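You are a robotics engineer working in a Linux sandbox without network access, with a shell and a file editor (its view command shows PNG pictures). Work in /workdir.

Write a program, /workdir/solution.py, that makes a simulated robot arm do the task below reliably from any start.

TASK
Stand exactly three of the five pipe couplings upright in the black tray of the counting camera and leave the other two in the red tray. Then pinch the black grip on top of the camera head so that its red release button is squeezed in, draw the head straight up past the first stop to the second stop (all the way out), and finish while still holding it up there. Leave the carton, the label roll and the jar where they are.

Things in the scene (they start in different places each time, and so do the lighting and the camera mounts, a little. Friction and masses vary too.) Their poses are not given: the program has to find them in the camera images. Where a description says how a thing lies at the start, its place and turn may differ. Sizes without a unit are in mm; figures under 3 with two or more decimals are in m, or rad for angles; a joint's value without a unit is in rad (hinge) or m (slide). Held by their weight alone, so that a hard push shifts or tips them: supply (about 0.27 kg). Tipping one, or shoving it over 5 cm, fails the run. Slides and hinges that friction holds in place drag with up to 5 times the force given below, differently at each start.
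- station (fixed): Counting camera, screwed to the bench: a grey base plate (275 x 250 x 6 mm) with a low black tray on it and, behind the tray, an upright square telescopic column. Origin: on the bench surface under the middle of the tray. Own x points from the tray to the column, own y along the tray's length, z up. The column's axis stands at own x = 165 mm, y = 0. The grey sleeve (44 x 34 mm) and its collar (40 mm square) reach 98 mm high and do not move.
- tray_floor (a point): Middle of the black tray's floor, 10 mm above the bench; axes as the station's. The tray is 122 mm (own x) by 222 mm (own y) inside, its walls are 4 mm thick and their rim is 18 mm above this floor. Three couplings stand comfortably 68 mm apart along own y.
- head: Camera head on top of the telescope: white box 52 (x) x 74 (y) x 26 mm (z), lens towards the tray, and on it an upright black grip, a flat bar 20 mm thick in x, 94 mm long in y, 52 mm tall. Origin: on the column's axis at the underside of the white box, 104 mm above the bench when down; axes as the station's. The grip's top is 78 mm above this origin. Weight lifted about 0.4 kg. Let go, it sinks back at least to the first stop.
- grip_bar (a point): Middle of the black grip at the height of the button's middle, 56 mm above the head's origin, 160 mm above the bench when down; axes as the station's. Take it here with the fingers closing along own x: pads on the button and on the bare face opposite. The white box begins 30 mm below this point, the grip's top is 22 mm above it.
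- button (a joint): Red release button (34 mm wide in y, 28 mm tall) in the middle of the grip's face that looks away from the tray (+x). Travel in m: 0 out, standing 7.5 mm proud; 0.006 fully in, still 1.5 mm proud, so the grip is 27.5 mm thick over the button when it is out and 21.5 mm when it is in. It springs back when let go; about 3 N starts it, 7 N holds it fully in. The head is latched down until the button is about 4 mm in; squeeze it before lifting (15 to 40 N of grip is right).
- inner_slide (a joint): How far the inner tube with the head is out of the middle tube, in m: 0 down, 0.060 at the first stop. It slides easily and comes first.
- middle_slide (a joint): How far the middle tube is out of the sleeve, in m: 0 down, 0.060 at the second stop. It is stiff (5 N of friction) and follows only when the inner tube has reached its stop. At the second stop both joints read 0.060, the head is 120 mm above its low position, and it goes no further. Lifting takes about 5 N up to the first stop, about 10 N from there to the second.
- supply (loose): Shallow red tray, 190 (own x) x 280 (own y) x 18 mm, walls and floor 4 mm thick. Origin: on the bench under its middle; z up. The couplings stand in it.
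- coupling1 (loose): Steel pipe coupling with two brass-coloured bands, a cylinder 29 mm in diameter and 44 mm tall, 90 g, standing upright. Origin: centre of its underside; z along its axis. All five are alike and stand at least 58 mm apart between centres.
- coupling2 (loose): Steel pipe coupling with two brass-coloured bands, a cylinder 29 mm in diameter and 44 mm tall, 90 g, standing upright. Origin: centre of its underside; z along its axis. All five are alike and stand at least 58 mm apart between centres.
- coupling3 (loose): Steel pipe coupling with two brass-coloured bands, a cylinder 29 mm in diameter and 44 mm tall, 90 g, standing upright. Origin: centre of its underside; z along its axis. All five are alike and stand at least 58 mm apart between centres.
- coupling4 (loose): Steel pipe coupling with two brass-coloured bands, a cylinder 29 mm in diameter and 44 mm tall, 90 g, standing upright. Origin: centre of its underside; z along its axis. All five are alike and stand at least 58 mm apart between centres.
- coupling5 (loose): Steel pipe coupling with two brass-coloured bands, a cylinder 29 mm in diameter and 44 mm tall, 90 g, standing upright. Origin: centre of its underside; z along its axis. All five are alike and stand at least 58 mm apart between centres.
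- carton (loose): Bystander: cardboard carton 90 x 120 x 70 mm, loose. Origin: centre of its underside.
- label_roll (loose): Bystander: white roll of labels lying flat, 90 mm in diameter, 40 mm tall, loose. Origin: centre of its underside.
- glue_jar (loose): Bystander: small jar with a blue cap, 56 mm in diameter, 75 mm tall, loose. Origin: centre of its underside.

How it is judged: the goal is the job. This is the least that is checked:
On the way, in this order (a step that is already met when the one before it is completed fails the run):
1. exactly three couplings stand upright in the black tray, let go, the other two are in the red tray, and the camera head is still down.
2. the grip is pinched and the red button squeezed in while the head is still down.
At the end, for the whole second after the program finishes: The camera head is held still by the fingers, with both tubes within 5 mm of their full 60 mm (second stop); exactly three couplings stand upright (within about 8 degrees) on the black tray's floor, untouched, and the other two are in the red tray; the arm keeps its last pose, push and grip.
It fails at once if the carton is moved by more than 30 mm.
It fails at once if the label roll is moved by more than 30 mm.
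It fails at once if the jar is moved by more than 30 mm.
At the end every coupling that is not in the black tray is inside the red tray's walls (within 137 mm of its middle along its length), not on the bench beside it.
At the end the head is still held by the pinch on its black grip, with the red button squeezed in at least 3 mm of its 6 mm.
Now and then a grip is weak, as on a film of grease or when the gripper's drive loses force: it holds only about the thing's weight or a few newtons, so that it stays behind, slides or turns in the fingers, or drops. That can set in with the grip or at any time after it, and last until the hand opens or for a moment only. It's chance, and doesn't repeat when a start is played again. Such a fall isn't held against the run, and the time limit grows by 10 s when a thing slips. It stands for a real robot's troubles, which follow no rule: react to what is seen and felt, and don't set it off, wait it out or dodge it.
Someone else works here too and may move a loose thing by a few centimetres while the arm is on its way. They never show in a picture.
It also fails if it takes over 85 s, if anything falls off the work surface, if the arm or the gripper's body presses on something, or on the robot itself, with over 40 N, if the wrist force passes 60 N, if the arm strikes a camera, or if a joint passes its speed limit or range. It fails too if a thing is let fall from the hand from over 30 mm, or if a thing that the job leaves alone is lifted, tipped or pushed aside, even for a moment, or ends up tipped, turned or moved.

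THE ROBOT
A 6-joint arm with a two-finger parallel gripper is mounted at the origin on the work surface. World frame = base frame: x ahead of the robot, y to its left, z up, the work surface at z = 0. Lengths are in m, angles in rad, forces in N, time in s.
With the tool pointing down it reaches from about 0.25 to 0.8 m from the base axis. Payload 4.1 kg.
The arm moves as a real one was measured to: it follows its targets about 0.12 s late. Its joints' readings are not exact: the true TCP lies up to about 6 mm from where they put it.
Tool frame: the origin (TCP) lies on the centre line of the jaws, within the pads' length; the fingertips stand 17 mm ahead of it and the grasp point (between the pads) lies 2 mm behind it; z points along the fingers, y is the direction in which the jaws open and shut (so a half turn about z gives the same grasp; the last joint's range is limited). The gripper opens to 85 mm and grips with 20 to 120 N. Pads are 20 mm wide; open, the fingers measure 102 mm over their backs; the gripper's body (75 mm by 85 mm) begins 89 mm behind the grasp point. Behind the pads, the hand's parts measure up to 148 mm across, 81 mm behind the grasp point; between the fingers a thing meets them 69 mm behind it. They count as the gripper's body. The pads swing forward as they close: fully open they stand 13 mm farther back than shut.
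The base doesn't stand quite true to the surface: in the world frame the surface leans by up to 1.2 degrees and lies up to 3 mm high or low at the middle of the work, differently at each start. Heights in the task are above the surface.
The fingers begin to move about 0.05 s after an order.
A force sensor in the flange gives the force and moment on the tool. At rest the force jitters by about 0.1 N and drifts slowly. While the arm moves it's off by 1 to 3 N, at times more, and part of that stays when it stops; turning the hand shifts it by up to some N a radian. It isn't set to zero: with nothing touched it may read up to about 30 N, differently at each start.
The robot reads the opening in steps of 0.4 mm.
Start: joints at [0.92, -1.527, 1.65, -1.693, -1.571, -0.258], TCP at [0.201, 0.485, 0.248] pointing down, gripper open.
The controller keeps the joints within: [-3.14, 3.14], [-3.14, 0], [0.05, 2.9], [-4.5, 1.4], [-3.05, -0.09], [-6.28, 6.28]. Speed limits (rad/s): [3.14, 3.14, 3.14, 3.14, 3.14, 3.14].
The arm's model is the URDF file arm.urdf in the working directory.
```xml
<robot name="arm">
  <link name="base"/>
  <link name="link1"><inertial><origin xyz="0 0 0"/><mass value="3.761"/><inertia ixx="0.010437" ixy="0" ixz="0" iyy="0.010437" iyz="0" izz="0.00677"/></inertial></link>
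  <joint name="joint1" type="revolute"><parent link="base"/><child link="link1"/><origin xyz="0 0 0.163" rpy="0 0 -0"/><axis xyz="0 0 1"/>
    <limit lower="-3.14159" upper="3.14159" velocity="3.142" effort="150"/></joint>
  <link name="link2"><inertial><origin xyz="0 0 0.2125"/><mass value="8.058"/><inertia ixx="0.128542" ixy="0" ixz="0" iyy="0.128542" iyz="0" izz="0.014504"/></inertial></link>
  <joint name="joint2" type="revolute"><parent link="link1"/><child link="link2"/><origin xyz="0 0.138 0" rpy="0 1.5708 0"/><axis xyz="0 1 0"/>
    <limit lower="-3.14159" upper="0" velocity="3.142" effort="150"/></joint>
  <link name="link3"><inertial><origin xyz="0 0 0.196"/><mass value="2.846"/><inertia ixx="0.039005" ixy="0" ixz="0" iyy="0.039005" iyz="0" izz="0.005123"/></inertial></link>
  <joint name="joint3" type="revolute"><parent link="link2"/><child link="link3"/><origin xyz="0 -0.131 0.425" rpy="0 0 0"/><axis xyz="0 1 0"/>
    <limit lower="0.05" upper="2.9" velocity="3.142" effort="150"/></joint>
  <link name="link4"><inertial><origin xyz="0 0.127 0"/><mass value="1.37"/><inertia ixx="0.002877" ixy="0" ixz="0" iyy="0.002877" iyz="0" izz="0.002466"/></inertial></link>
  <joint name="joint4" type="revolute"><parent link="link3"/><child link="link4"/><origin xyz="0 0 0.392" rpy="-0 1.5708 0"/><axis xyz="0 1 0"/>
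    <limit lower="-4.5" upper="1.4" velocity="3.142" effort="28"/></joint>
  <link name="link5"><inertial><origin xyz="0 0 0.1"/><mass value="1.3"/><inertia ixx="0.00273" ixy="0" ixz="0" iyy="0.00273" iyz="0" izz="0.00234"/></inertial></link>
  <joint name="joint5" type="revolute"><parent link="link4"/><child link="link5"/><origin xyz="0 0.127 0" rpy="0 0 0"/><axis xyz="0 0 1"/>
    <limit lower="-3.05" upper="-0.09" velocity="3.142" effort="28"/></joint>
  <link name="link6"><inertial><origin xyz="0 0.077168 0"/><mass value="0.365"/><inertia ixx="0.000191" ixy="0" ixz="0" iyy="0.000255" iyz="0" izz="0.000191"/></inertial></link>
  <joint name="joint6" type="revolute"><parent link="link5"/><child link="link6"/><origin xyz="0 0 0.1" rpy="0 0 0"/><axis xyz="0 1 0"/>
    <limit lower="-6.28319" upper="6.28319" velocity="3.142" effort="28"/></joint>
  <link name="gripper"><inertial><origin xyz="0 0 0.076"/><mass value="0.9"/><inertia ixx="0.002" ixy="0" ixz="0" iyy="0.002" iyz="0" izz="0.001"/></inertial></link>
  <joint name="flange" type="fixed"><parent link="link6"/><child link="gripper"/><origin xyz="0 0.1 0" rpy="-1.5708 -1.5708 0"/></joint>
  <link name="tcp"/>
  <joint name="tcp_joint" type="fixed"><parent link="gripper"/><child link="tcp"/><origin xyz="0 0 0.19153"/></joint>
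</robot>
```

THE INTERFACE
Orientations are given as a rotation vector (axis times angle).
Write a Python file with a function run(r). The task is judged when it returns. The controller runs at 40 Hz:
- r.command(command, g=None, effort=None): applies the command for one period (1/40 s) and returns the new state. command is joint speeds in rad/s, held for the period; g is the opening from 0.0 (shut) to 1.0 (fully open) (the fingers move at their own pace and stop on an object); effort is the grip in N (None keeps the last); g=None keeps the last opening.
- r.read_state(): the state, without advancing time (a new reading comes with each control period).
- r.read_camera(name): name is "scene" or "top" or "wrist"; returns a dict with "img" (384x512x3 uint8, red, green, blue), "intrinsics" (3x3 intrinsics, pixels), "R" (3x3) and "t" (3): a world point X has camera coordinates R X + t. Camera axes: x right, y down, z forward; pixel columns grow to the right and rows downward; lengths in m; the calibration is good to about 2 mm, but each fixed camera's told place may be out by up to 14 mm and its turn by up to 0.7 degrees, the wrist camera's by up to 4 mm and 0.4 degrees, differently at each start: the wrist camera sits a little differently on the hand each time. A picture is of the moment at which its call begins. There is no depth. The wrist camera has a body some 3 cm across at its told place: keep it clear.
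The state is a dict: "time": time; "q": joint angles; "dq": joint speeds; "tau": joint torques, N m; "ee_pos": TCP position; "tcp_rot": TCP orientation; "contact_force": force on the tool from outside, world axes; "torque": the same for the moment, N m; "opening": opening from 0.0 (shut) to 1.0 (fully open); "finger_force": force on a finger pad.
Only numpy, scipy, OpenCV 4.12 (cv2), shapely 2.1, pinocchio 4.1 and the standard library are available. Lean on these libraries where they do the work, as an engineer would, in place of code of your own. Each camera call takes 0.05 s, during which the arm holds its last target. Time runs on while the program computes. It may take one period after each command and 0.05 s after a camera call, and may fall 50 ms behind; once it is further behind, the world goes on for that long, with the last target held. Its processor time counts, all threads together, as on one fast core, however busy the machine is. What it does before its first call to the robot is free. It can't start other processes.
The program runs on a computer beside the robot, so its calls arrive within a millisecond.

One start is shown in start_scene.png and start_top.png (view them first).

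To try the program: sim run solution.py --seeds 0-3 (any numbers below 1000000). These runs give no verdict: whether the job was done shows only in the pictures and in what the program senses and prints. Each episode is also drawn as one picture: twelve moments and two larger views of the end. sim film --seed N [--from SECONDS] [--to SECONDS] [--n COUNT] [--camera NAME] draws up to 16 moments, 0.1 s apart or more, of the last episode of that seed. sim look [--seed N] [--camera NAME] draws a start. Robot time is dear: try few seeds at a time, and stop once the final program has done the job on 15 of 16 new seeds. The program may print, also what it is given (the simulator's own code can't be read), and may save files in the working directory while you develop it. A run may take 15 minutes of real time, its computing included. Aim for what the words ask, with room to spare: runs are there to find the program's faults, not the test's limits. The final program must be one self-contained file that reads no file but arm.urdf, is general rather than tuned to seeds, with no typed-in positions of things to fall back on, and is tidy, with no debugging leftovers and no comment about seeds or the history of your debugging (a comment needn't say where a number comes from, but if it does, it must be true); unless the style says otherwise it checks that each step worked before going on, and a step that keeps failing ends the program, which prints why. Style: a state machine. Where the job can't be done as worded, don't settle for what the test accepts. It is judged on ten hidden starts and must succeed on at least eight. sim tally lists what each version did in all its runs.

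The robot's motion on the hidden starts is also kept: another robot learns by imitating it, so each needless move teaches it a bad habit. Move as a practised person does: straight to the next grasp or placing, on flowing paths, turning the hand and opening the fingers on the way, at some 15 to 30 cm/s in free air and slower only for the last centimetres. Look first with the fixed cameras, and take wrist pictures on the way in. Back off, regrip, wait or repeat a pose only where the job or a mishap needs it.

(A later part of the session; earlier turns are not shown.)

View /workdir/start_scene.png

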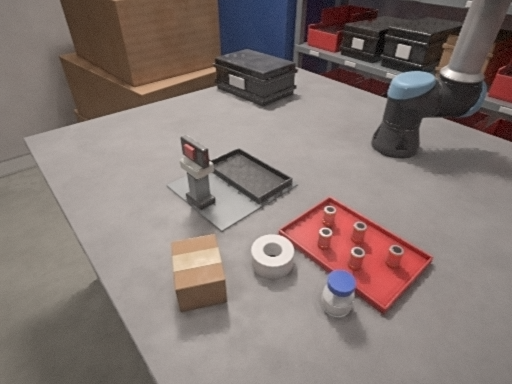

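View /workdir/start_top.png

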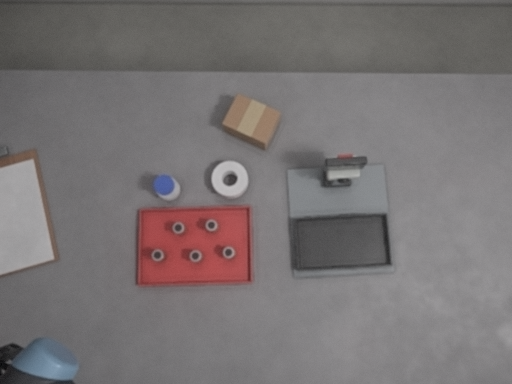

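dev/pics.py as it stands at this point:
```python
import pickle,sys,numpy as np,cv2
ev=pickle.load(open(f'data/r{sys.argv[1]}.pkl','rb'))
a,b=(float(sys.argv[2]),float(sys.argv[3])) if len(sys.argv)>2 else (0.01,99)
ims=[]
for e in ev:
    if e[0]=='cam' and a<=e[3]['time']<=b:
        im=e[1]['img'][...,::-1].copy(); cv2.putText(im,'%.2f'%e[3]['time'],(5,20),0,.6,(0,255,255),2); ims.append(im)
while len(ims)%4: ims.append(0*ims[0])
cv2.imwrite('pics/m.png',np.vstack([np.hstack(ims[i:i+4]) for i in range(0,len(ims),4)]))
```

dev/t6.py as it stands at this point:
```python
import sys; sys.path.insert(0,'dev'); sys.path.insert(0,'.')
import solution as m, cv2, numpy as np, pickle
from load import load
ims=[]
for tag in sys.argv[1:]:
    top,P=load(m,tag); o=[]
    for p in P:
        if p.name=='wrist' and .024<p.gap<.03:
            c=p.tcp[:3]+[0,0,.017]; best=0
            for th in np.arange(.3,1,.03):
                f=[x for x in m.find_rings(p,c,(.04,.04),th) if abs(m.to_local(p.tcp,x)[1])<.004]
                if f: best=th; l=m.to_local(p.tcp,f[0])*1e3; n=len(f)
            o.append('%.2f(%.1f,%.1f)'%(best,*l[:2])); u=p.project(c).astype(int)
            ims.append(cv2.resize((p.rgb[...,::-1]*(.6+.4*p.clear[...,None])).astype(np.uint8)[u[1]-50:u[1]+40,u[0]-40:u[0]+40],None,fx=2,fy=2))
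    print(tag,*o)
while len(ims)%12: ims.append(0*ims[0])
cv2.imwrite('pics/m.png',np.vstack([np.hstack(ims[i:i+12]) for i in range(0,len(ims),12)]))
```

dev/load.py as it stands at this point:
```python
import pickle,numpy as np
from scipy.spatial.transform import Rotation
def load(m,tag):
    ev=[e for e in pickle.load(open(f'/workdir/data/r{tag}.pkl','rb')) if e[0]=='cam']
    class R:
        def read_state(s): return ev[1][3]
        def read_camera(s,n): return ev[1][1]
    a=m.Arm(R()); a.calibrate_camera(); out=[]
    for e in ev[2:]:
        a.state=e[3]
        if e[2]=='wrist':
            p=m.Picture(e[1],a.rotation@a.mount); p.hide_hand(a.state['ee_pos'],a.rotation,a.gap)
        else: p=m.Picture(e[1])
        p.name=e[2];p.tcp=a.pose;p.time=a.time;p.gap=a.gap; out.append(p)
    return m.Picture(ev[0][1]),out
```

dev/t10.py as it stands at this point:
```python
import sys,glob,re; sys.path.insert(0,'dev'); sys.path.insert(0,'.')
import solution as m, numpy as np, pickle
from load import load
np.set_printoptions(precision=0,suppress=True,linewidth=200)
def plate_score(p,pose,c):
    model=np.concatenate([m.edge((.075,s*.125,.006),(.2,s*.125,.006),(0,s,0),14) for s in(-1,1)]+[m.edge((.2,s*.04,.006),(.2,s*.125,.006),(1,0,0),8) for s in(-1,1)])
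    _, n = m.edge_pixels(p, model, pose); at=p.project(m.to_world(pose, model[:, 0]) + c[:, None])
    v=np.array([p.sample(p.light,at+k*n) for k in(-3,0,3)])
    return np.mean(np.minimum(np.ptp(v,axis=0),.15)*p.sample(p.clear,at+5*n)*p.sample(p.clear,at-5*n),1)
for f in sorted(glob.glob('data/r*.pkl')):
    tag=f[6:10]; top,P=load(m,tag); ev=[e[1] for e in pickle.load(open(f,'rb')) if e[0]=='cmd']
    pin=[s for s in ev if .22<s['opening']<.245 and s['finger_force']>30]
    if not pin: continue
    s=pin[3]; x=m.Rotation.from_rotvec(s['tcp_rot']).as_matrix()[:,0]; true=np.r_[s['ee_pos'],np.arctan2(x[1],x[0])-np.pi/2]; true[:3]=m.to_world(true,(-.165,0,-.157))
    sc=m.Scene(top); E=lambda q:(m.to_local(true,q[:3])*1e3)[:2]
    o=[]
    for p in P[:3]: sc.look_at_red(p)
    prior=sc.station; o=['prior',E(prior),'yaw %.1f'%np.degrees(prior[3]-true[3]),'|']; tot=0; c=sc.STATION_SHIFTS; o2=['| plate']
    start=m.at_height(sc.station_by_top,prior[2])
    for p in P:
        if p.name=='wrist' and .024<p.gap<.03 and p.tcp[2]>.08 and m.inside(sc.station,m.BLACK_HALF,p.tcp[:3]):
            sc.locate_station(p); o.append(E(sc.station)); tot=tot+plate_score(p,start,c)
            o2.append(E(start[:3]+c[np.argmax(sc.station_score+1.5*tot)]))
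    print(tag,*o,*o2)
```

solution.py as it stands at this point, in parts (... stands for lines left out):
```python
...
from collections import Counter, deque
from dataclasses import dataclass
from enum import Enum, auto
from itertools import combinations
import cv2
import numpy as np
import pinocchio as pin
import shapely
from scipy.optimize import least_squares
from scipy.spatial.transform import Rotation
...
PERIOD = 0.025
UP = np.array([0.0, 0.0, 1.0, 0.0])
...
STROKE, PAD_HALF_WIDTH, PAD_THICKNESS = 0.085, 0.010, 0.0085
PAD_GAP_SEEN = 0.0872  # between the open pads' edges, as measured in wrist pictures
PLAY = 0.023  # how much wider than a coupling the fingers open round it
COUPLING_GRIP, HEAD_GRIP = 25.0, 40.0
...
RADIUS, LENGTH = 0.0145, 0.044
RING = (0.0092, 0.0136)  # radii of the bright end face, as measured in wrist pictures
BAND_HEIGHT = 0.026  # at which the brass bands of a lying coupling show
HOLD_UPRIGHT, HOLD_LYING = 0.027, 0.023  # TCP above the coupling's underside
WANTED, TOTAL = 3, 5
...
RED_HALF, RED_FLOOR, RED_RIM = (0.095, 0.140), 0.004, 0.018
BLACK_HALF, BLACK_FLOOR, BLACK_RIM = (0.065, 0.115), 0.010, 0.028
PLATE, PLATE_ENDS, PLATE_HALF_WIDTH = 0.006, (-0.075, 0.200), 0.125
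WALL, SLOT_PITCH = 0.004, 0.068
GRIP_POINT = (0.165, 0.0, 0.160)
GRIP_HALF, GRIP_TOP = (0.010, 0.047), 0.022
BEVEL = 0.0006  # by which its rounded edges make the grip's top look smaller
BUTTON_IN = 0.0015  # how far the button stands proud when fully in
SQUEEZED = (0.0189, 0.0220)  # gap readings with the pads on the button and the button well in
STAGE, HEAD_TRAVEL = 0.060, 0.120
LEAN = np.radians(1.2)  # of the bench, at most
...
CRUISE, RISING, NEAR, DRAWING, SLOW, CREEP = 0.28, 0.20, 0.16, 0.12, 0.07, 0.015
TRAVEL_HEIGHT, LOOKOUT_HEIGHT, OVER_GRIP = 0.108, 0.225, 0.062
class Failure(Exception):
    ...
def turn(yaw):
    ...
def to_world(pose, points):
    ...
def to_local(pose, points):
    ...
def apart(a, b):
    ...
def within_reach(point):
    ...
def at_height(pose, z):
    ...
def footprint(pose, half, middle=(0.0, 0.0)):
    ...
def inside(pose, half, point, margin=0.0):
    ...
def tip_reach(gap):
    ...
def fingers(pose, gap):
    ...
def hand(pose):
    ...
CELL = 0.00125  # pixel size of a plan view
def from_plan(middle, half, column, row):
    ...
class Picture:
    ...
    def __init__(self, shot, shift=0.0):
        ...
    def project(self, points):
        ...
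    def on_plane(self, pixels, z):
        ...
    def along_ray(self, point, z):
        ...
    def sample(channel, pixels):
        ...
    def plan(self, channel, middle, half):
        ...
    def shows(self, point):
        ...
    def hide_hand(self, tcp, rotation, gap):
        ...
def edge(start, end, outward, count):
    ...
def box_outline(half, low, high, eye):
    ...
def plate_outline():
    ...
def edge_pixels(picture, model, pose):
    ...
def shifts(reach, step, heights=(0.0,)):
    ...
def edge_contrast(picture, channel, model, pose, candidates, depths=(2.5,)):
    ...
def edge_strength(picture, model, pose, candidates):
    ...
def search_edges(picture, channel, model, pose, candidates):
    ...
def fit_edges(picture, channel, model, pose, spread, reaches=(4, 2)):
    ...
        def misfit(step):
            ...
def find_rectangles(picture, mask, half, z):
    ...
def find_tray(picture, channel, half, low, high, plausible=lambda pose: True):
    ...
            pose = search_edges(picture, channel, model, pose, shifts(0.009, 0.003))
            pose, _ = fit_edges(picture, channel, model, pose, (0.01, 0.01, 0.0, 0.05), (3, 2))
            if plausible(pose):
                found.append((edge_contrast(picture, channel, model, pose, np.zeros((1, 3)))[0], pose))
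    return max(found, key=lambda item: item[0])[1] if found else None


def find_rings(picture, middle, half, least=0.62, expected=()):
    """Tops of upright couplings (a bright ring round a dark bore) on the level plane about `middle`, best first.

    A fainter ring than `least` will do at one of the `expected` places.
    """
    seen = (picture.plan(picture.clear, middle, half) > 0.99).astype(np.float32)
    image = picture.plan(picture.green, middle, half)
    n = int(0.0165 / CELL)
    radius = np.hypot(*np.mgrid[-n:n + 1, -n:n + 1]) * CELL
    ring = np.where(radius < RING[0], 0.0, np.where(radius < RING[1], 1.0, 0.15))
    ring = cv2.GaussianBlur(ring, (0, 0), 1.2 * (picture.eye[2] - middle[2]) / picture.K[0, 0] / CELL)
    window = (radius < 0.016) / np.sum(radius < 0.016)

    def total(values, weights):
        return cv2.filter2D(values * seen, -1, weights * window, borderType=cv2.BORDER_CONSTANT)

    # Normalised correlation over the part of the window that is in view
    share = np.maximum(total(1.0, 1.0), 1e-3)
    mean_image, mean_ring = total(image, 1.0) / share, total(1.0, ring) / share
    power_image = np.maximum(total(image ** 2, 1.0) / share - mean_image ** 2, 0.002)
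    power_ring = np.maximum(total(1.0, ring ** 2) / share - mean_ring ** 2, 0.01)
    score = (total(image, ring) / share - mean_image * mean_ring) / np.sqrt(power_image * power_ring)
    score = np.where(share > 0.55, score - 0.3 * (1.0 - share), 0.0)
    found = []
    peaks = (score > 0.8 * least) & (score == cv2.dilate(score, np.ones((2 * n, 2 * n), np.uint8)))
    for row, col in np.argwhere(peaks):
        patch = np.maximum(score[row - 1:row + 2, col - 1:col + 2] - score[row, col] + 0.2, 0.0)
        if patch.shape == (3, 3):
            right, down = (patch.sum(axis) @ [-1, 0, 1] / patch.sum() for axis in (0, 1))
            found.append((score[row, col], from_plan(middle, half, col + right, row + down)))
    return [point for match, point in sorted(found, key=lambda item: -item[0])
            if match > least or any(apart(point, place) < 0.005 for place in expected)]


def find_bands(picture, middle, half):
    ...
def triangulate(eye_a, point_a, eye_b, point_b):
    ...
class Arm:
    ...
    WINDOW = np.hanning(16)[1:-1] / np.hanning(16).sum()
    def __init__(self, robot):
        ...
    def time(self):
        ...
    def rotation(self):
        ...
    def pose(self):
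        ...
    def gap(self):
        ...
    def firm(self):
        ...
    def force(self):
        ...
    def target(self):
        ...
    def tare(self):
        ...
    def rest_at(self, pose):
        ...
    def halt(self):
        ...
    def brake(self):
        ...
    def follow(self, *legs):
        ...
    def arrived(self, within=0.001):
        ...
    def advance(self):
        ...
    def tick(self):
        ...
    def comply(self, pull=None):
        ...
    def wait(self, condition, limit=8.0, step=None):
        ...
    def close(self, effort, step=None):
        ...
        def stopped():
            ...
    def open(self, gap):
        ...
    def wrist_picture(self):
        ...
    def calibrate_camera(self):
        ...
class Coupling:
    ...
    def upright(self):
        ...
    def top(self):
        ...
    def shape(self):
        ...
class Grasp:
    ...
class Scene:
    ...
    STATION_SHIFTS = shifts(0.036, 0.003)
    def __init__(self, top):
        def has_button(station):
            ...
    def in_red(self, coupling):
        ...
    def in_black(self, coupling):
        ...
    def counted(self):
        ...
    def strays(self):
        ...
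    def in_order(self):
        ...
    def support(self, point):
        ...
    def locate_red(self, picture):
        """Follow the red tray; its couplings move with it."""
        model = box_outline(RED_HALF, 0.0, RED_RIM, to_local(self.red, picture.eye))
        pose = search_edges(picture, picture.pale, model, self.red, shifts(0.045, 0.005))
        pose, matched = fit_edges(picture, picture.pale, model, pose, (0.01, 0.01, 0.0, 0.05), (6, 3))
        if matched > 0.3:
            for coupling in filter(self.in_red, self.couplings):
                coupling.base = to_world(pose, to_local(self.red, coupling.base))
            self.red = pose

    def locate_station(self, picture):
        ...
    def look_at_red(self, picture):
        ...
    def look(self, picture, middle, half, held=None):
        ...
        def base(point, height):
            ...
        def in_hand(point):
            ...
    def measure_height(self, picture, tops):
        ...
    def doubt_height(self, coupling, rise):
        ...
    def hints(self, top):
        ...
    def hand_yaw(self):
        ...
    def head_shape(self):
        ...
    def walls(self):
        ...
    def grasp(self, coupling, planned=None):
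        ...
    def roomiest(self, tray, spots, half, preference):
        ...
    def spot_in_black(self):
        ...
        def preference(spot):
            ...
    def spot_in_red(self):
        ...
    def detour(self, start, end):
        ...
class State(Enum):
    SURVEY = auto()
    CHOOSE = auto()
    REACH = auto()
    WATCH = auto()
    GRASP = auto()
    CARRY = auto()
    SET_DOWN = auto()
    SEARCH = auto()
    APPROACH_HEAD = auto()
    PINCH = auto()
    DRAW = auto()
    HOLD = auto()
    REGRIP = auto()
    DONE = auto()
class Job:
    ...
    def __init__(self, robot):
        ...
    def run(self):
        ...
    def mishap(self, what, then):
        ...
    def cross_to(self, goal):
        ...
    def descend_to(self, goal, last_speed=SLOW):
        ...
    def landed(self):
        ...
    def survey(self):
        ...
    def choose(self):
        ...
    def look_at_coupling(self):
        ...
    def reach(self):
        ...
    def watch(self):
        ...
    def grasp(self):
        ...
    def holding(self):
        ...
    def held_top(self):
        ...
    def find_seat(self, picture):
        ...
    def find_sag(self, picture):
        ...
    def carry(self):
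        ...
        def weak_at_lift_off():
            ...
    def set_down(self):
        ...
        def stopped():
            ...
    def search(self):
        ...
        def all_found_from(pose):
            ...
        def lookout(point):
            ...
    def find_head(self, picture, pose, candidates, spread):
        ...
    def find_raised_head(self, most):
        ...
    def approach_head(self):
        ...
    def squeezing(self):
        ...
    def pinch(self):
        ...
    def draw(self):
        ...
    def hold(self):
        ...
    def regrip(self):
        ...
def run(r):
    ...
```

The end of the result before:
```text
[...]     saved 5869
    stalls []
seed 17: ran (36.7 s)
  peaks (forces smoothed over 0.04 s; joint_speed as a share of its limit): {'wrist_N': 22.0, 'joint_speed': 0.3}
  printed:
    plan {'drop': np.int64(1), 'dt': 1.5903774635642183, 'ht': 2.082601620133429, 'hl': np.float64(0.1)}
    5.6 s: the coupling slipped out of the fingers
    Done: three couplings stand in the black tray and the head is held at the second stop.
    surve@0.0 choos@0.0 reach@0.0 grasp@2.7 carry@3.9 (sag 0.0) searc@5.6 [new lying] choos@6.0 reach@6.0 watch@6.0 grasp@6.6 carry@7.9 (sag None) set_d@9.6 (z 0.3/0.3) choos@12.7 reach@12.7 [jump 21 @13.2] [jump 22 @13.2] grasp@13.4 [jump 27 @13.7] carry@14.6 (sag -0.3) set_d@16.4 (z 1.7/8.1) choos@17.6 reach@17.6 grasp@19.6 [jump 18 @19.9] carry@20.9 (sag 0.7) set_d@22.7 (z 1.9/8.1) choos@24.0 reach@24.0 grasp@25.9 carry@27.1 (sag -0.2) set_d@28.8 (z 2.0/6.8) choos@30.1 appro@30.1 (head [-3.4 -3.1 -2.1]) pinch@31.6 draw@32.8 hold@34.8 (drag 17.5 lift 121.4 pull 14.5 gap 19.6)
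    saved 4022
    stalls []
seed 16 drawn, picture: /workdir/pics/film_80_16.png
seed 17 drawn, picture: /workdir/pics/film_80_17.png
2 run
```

```bash
cd /workdir; python3 dev/pics.py 5869 1 4; cp pics/m.png pics/m1.png; python3 dev/t6.py 5869 3013;  cat > dev/t11.py <<'E'
import sys; sys.path.insert(0,'dev'); sys.path.insert(0,'.')
import solution as m, numpy as np
from load import load
np.set_printoptions(precision=1,suppress=True,linewidth=200)
for tag in sys.argv[1:]:
    top,P=load(m,tag); sc=m.Scene(top); print(sc.red*1e3,sc.couplings[0].base*1e3)
    for p in P[:3]: sc.look_at_red(p); print(sc.red*1e3,sc.couplings[0].base*1e3)
E
python3 dev/t11.py 5869 8442
```

View /workdir/pics/m.png

View /workdir/pics/m1.png

```text
5869 0.72(0.2,0.0) 0.66(0.2,0.0) 0.45(0.6,-0.0) 0.00(0.6,-0.0) 0.75(0.4,-0.1) 0.45(6.7,-0.7) 0.42(-32.3,-2.6) 0.33(-25.2,0.5) 0.78(0.1,-0.0) 0.00(0.1,-0.0) 0.00(0.1,-0.0) 0.00(0.1,-0.0) 0.30(-33.4,-3.8) 0.72(0.4,0.0) 0.69(0.6,-0.1) 0.69(0.5,-0.0) 0.51(0.5,0.1)
3013 0.72(0.1,0.4) 0.54(-0.1,0.4) 0.66(1.7,0.4) 0.48(3.7,0.8) 0.63(3.8,0.6) 0.63(3.7,0.7) 0.66(1.7,0.5) 0.51(1.3,0.6) 0.60(2.0,0.7) 0.60(1.7,0.8) 0.72(1.3,0.5) 0.63(4.9,1.1) 0.51(3.8,0.7) 0.51(4.5,1.0)
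[517.9 208.7  -0.  174.5] [497.8 207.2   4. ]
[517.9 208.7  -0.  174.5] [507.9 214.9   4. ]
[531.5 214.9   7.5 185.2] [506.8 216.5  11.5]
[528.9 217.5   7.6 171.2] [506.7 216.5  11.6]
[ 549.3  256.9    0.  -252.5] [544.3 349.5   4. ]
[ 540.4  251.8    0.  -246.7] [535.1 337.8   4. ]
[ 541.4  244.5    8.6 -251.4] [532.4 337.5  12.6]
[ 536.3  239.6    8.  -251.7] [527.3 332.6  12. ]
```

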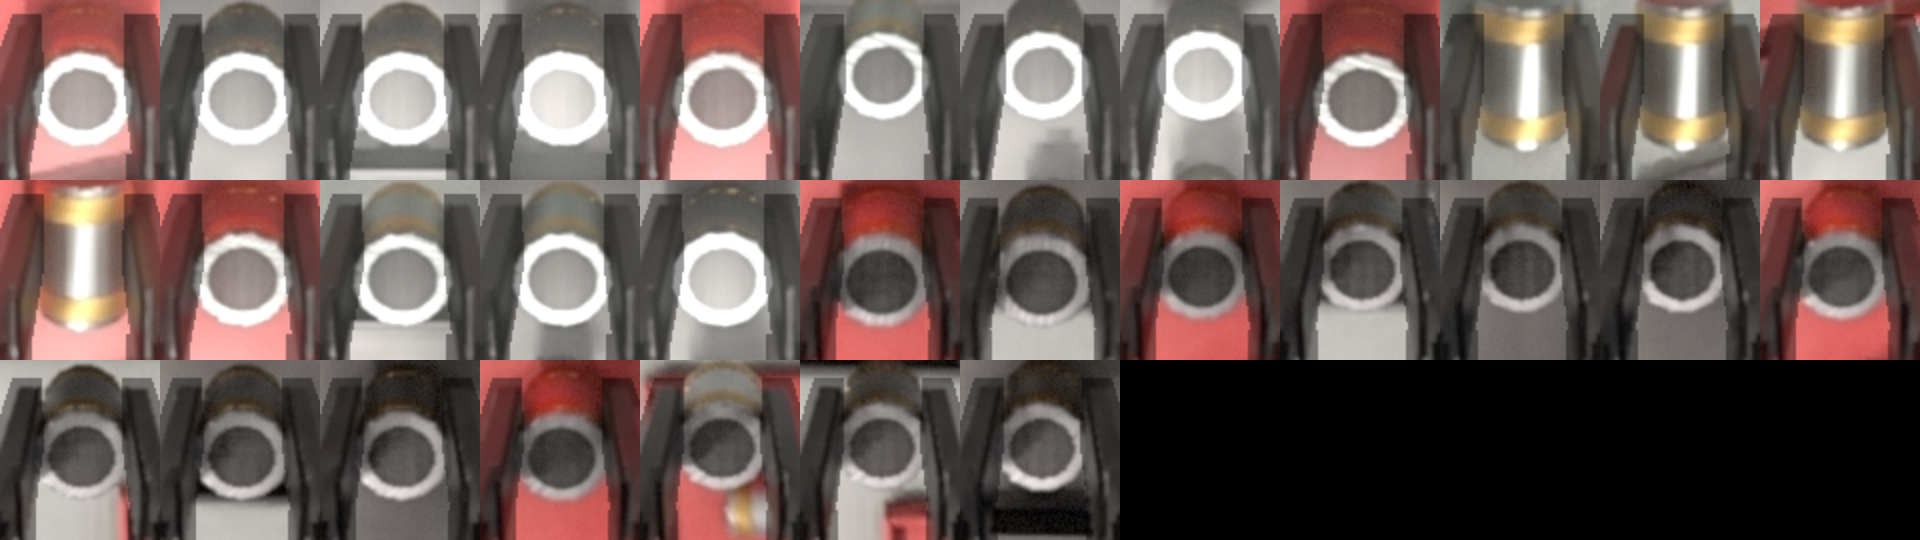

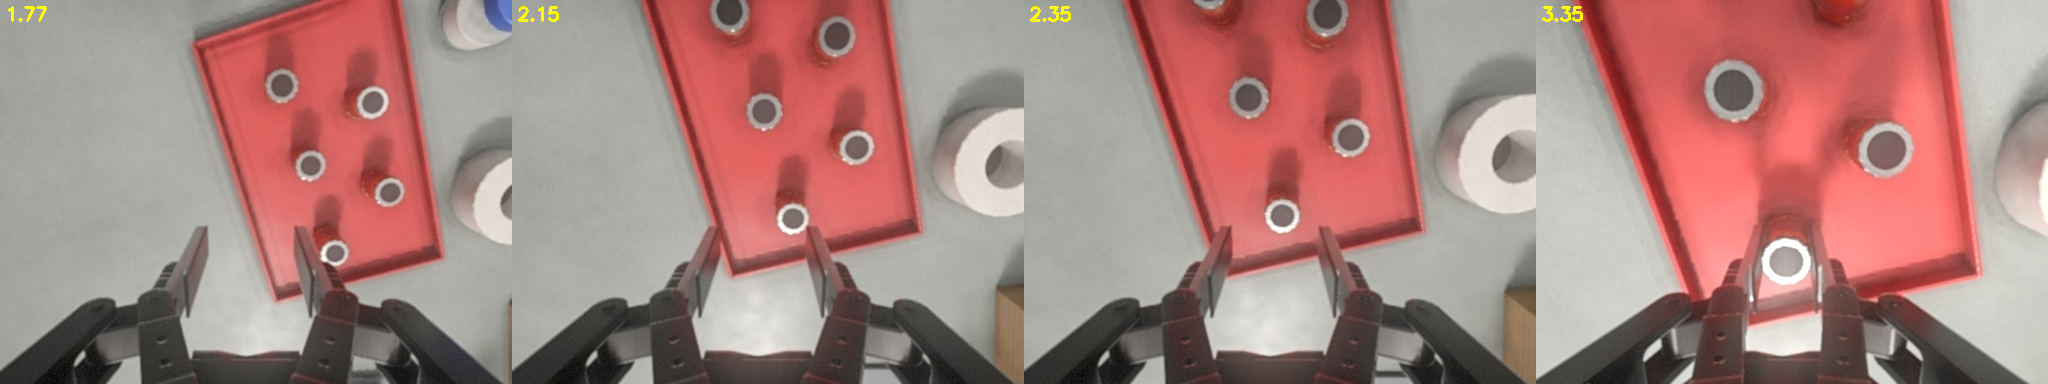

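```bash
cd /workdir; python3 - <<'E'
s=open('solution.py').read()
def rep(a,b):
    global s
    assert s.count(a)==1,a
    s=s.replace(a,b)
rep('''(0.01, 0.01, 0.0, 0.05), (6, 3))
        if matched > 0.3:
''','''(0.01, 0.01, 0.006, 0.05), (7, 3))
        if matched > 0.3:
            pose = at_height(pose, self.red[2])
''')
rep("def find_rings(picture, middle, half, least=0.62, expected=()):","def find_rings(picture, middle, half, least=0.62, expected=(), extent=0.016):")
rep("A fainter ring than `least` will do at one of the `expected` places.","The picture is compared out to the radius `extent`. A poorer match than `least` will do at an `expected` place.")
rep("window = (radius < 0.016) / np.sum(radius < 0.016)","window = (radius < extent) / np.sum(radius < extent)")
open('solution.py','w').write(s)
E
python3 dev/t11.py 5869 8442 0913; cat > dev/t12.py <<'E'
import sys,glob; sys.path.insert(0,'dev'); sys.path.insert(0,'.')
import solution as m, cv2, numpy as np
from load import load
res={e:[] for e in(.016,.0125)}
for f in sorted(glob.glob('data/r*.pkl')):
    top,P=load(m,f[6:10]); o=[]
    for p in P:
        if p.name=='wrist' and .024<p.gap<.03:
            c=p.tcp[:3]+[0,0,.017]; row=[]
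            for e in res:
                best=0;l=[9,9]
                for th in np.arange(.9,.25,-.1):
                    r=[m.to_local(p.tcp,x) for x in m.find_rings(p,c,(.04,.04),th,extent=e)]; r=[x for x in r if abs(x[1])<.0025 and -.012<x[0]<.02]
                    if r: best=th;l=r[0]*1e3;break
                res[e].append(best); row.append((round(best,1),round(float(l[0]),1)))
            if min(row[0][0],row[1][0])<.45 or abs(row[0][1]-row[1][1])>.8: print(f[6:10],round(p.time,1),*[tuple(map(float,x)) for x in row])
for e in res: print(e,np.unique(np.round(res[e],1),return_counts=True))
E
python3 dev/t12.py
```

```text
[517.9 208.7  -0.  174.5] [497.8 207.2   4. ]
[528.7 215.6  -0.  177. ] [508. 215.   4.]
[528.6 217.7   6.6 171.6] [506.7 216.4  10.6]
[528.9 217.5   7.3 169.3] [506.7 216.5  11.3]
[ 549.3  256.9    0.  -252.5] [544.3 349.5   4. ]
[ 539.   250.     0.  -253.8] [535.1 337.9   4. ]
[ 538.9  250.     8.1 -253.3] [532.4 337.5  12.1]
[ 539.   249.7    8.3 -251.6] [532.3 337.3  12.3]
[ 520.9 -209.     0.   107.7] [ 490.6 -130.2    4. ]
[ 514.9 -206.9    0.   113.5] [ 484.2 -128.3    4. ]
[ 515.1 -206.6    2.7  113.4] [ 482.6 -134.1    6.7]
[ 515.1 -206.5    2.3  114.3] [ 482.6 -134.3    6.3]
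3013 17.2 (0.4, 3.7) (0.7, 3.9)
4022 8.0 (0.0, 9.0) (0.0, 9.0)
4022 9.3 (0.0, 9.0) (0.0, 9.0)
4022 9.6 (0.0, 9.0) (0.0, 9.0)
4022 12.6 (0.0, 9.0) (0.0, 9.0)
5526 3.2 (0.6, -0.0) (0.7, -1.0)
5526 6.5 (0.5, 0.6) (0.7, -0.3)
5526 15.6 (0.6, -0.1) (0.7, -1.0)
5526 16.9 (0.5, -0.0) (0.7, -0.9)
5869 5.2 (0.4, 0.6) (0.8, 0.7)
5869 6.6 (0.0, 9.0) (0.7, 0.7)
5869 12.2 (0.4, 6.7) (0.6, 7.0)
5869 12.5 (0.4, 6.3) (0.6, 6.9)
5869 14.7 (0.0, 9.0) (0.5, 7.1)
5869 22.6 (0.0, 9.0) (0.0, 9.0)
5869 23.4 (0.0, 9.0) (0.0, 9.0)
5869 23.6 (0.0, 9.0) (0.0, 9.0)
5869 26.1 (0.0, 9.0) (0.0, 9.0)
6196 11.3 (0.4, -0.2) (0.8, 0.5)
6196 17.1 (0.4, -0.0) (0.8, 0.6)
7292 6.0 (0.5, -0.3) (0.7, -1.3)
7292 6.3 (0.6, -0.6) (0.7, -1.6)
7292 7.8 (0.5, -0.7) (0.7, -1.6)
7292 22.6 (0.5, -0.5) (0.8, -1.5)
8047 6.8 (0.0, 9.0) (0.0, 9.0)
8047 7.8 (0.0, 9.0) (0.0, 9.0)
8047 8.1 (0.0, 9.0) (0.0, 9.0)
8047 10.6 (0.0, 9.0) (0.0, 9.0)
8442 37.2 (0.0, 9.0) (0.0, 9.0)
9900 8.9 (0.0, 9.0) (0.0, 9.0)
9900 10.2 (0.0, 9.0) (0.0, 9.0)
9900 10.7 (0.0, 9.0) (0.0, 9.0)
9900 13.5 (0.0, 9.0) (0.0, 9.0)
0.016 (array([0. , 0.4, 0.5, 0.6, 0.7, 0.8]), array([19,  6, 22, 96, 62, 14]))
0.0125 (array([0. , 0.5, 0.6, 0.7, 0.8, 0.9]), array([17,  1,  5, 86, 70, 40]))
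```

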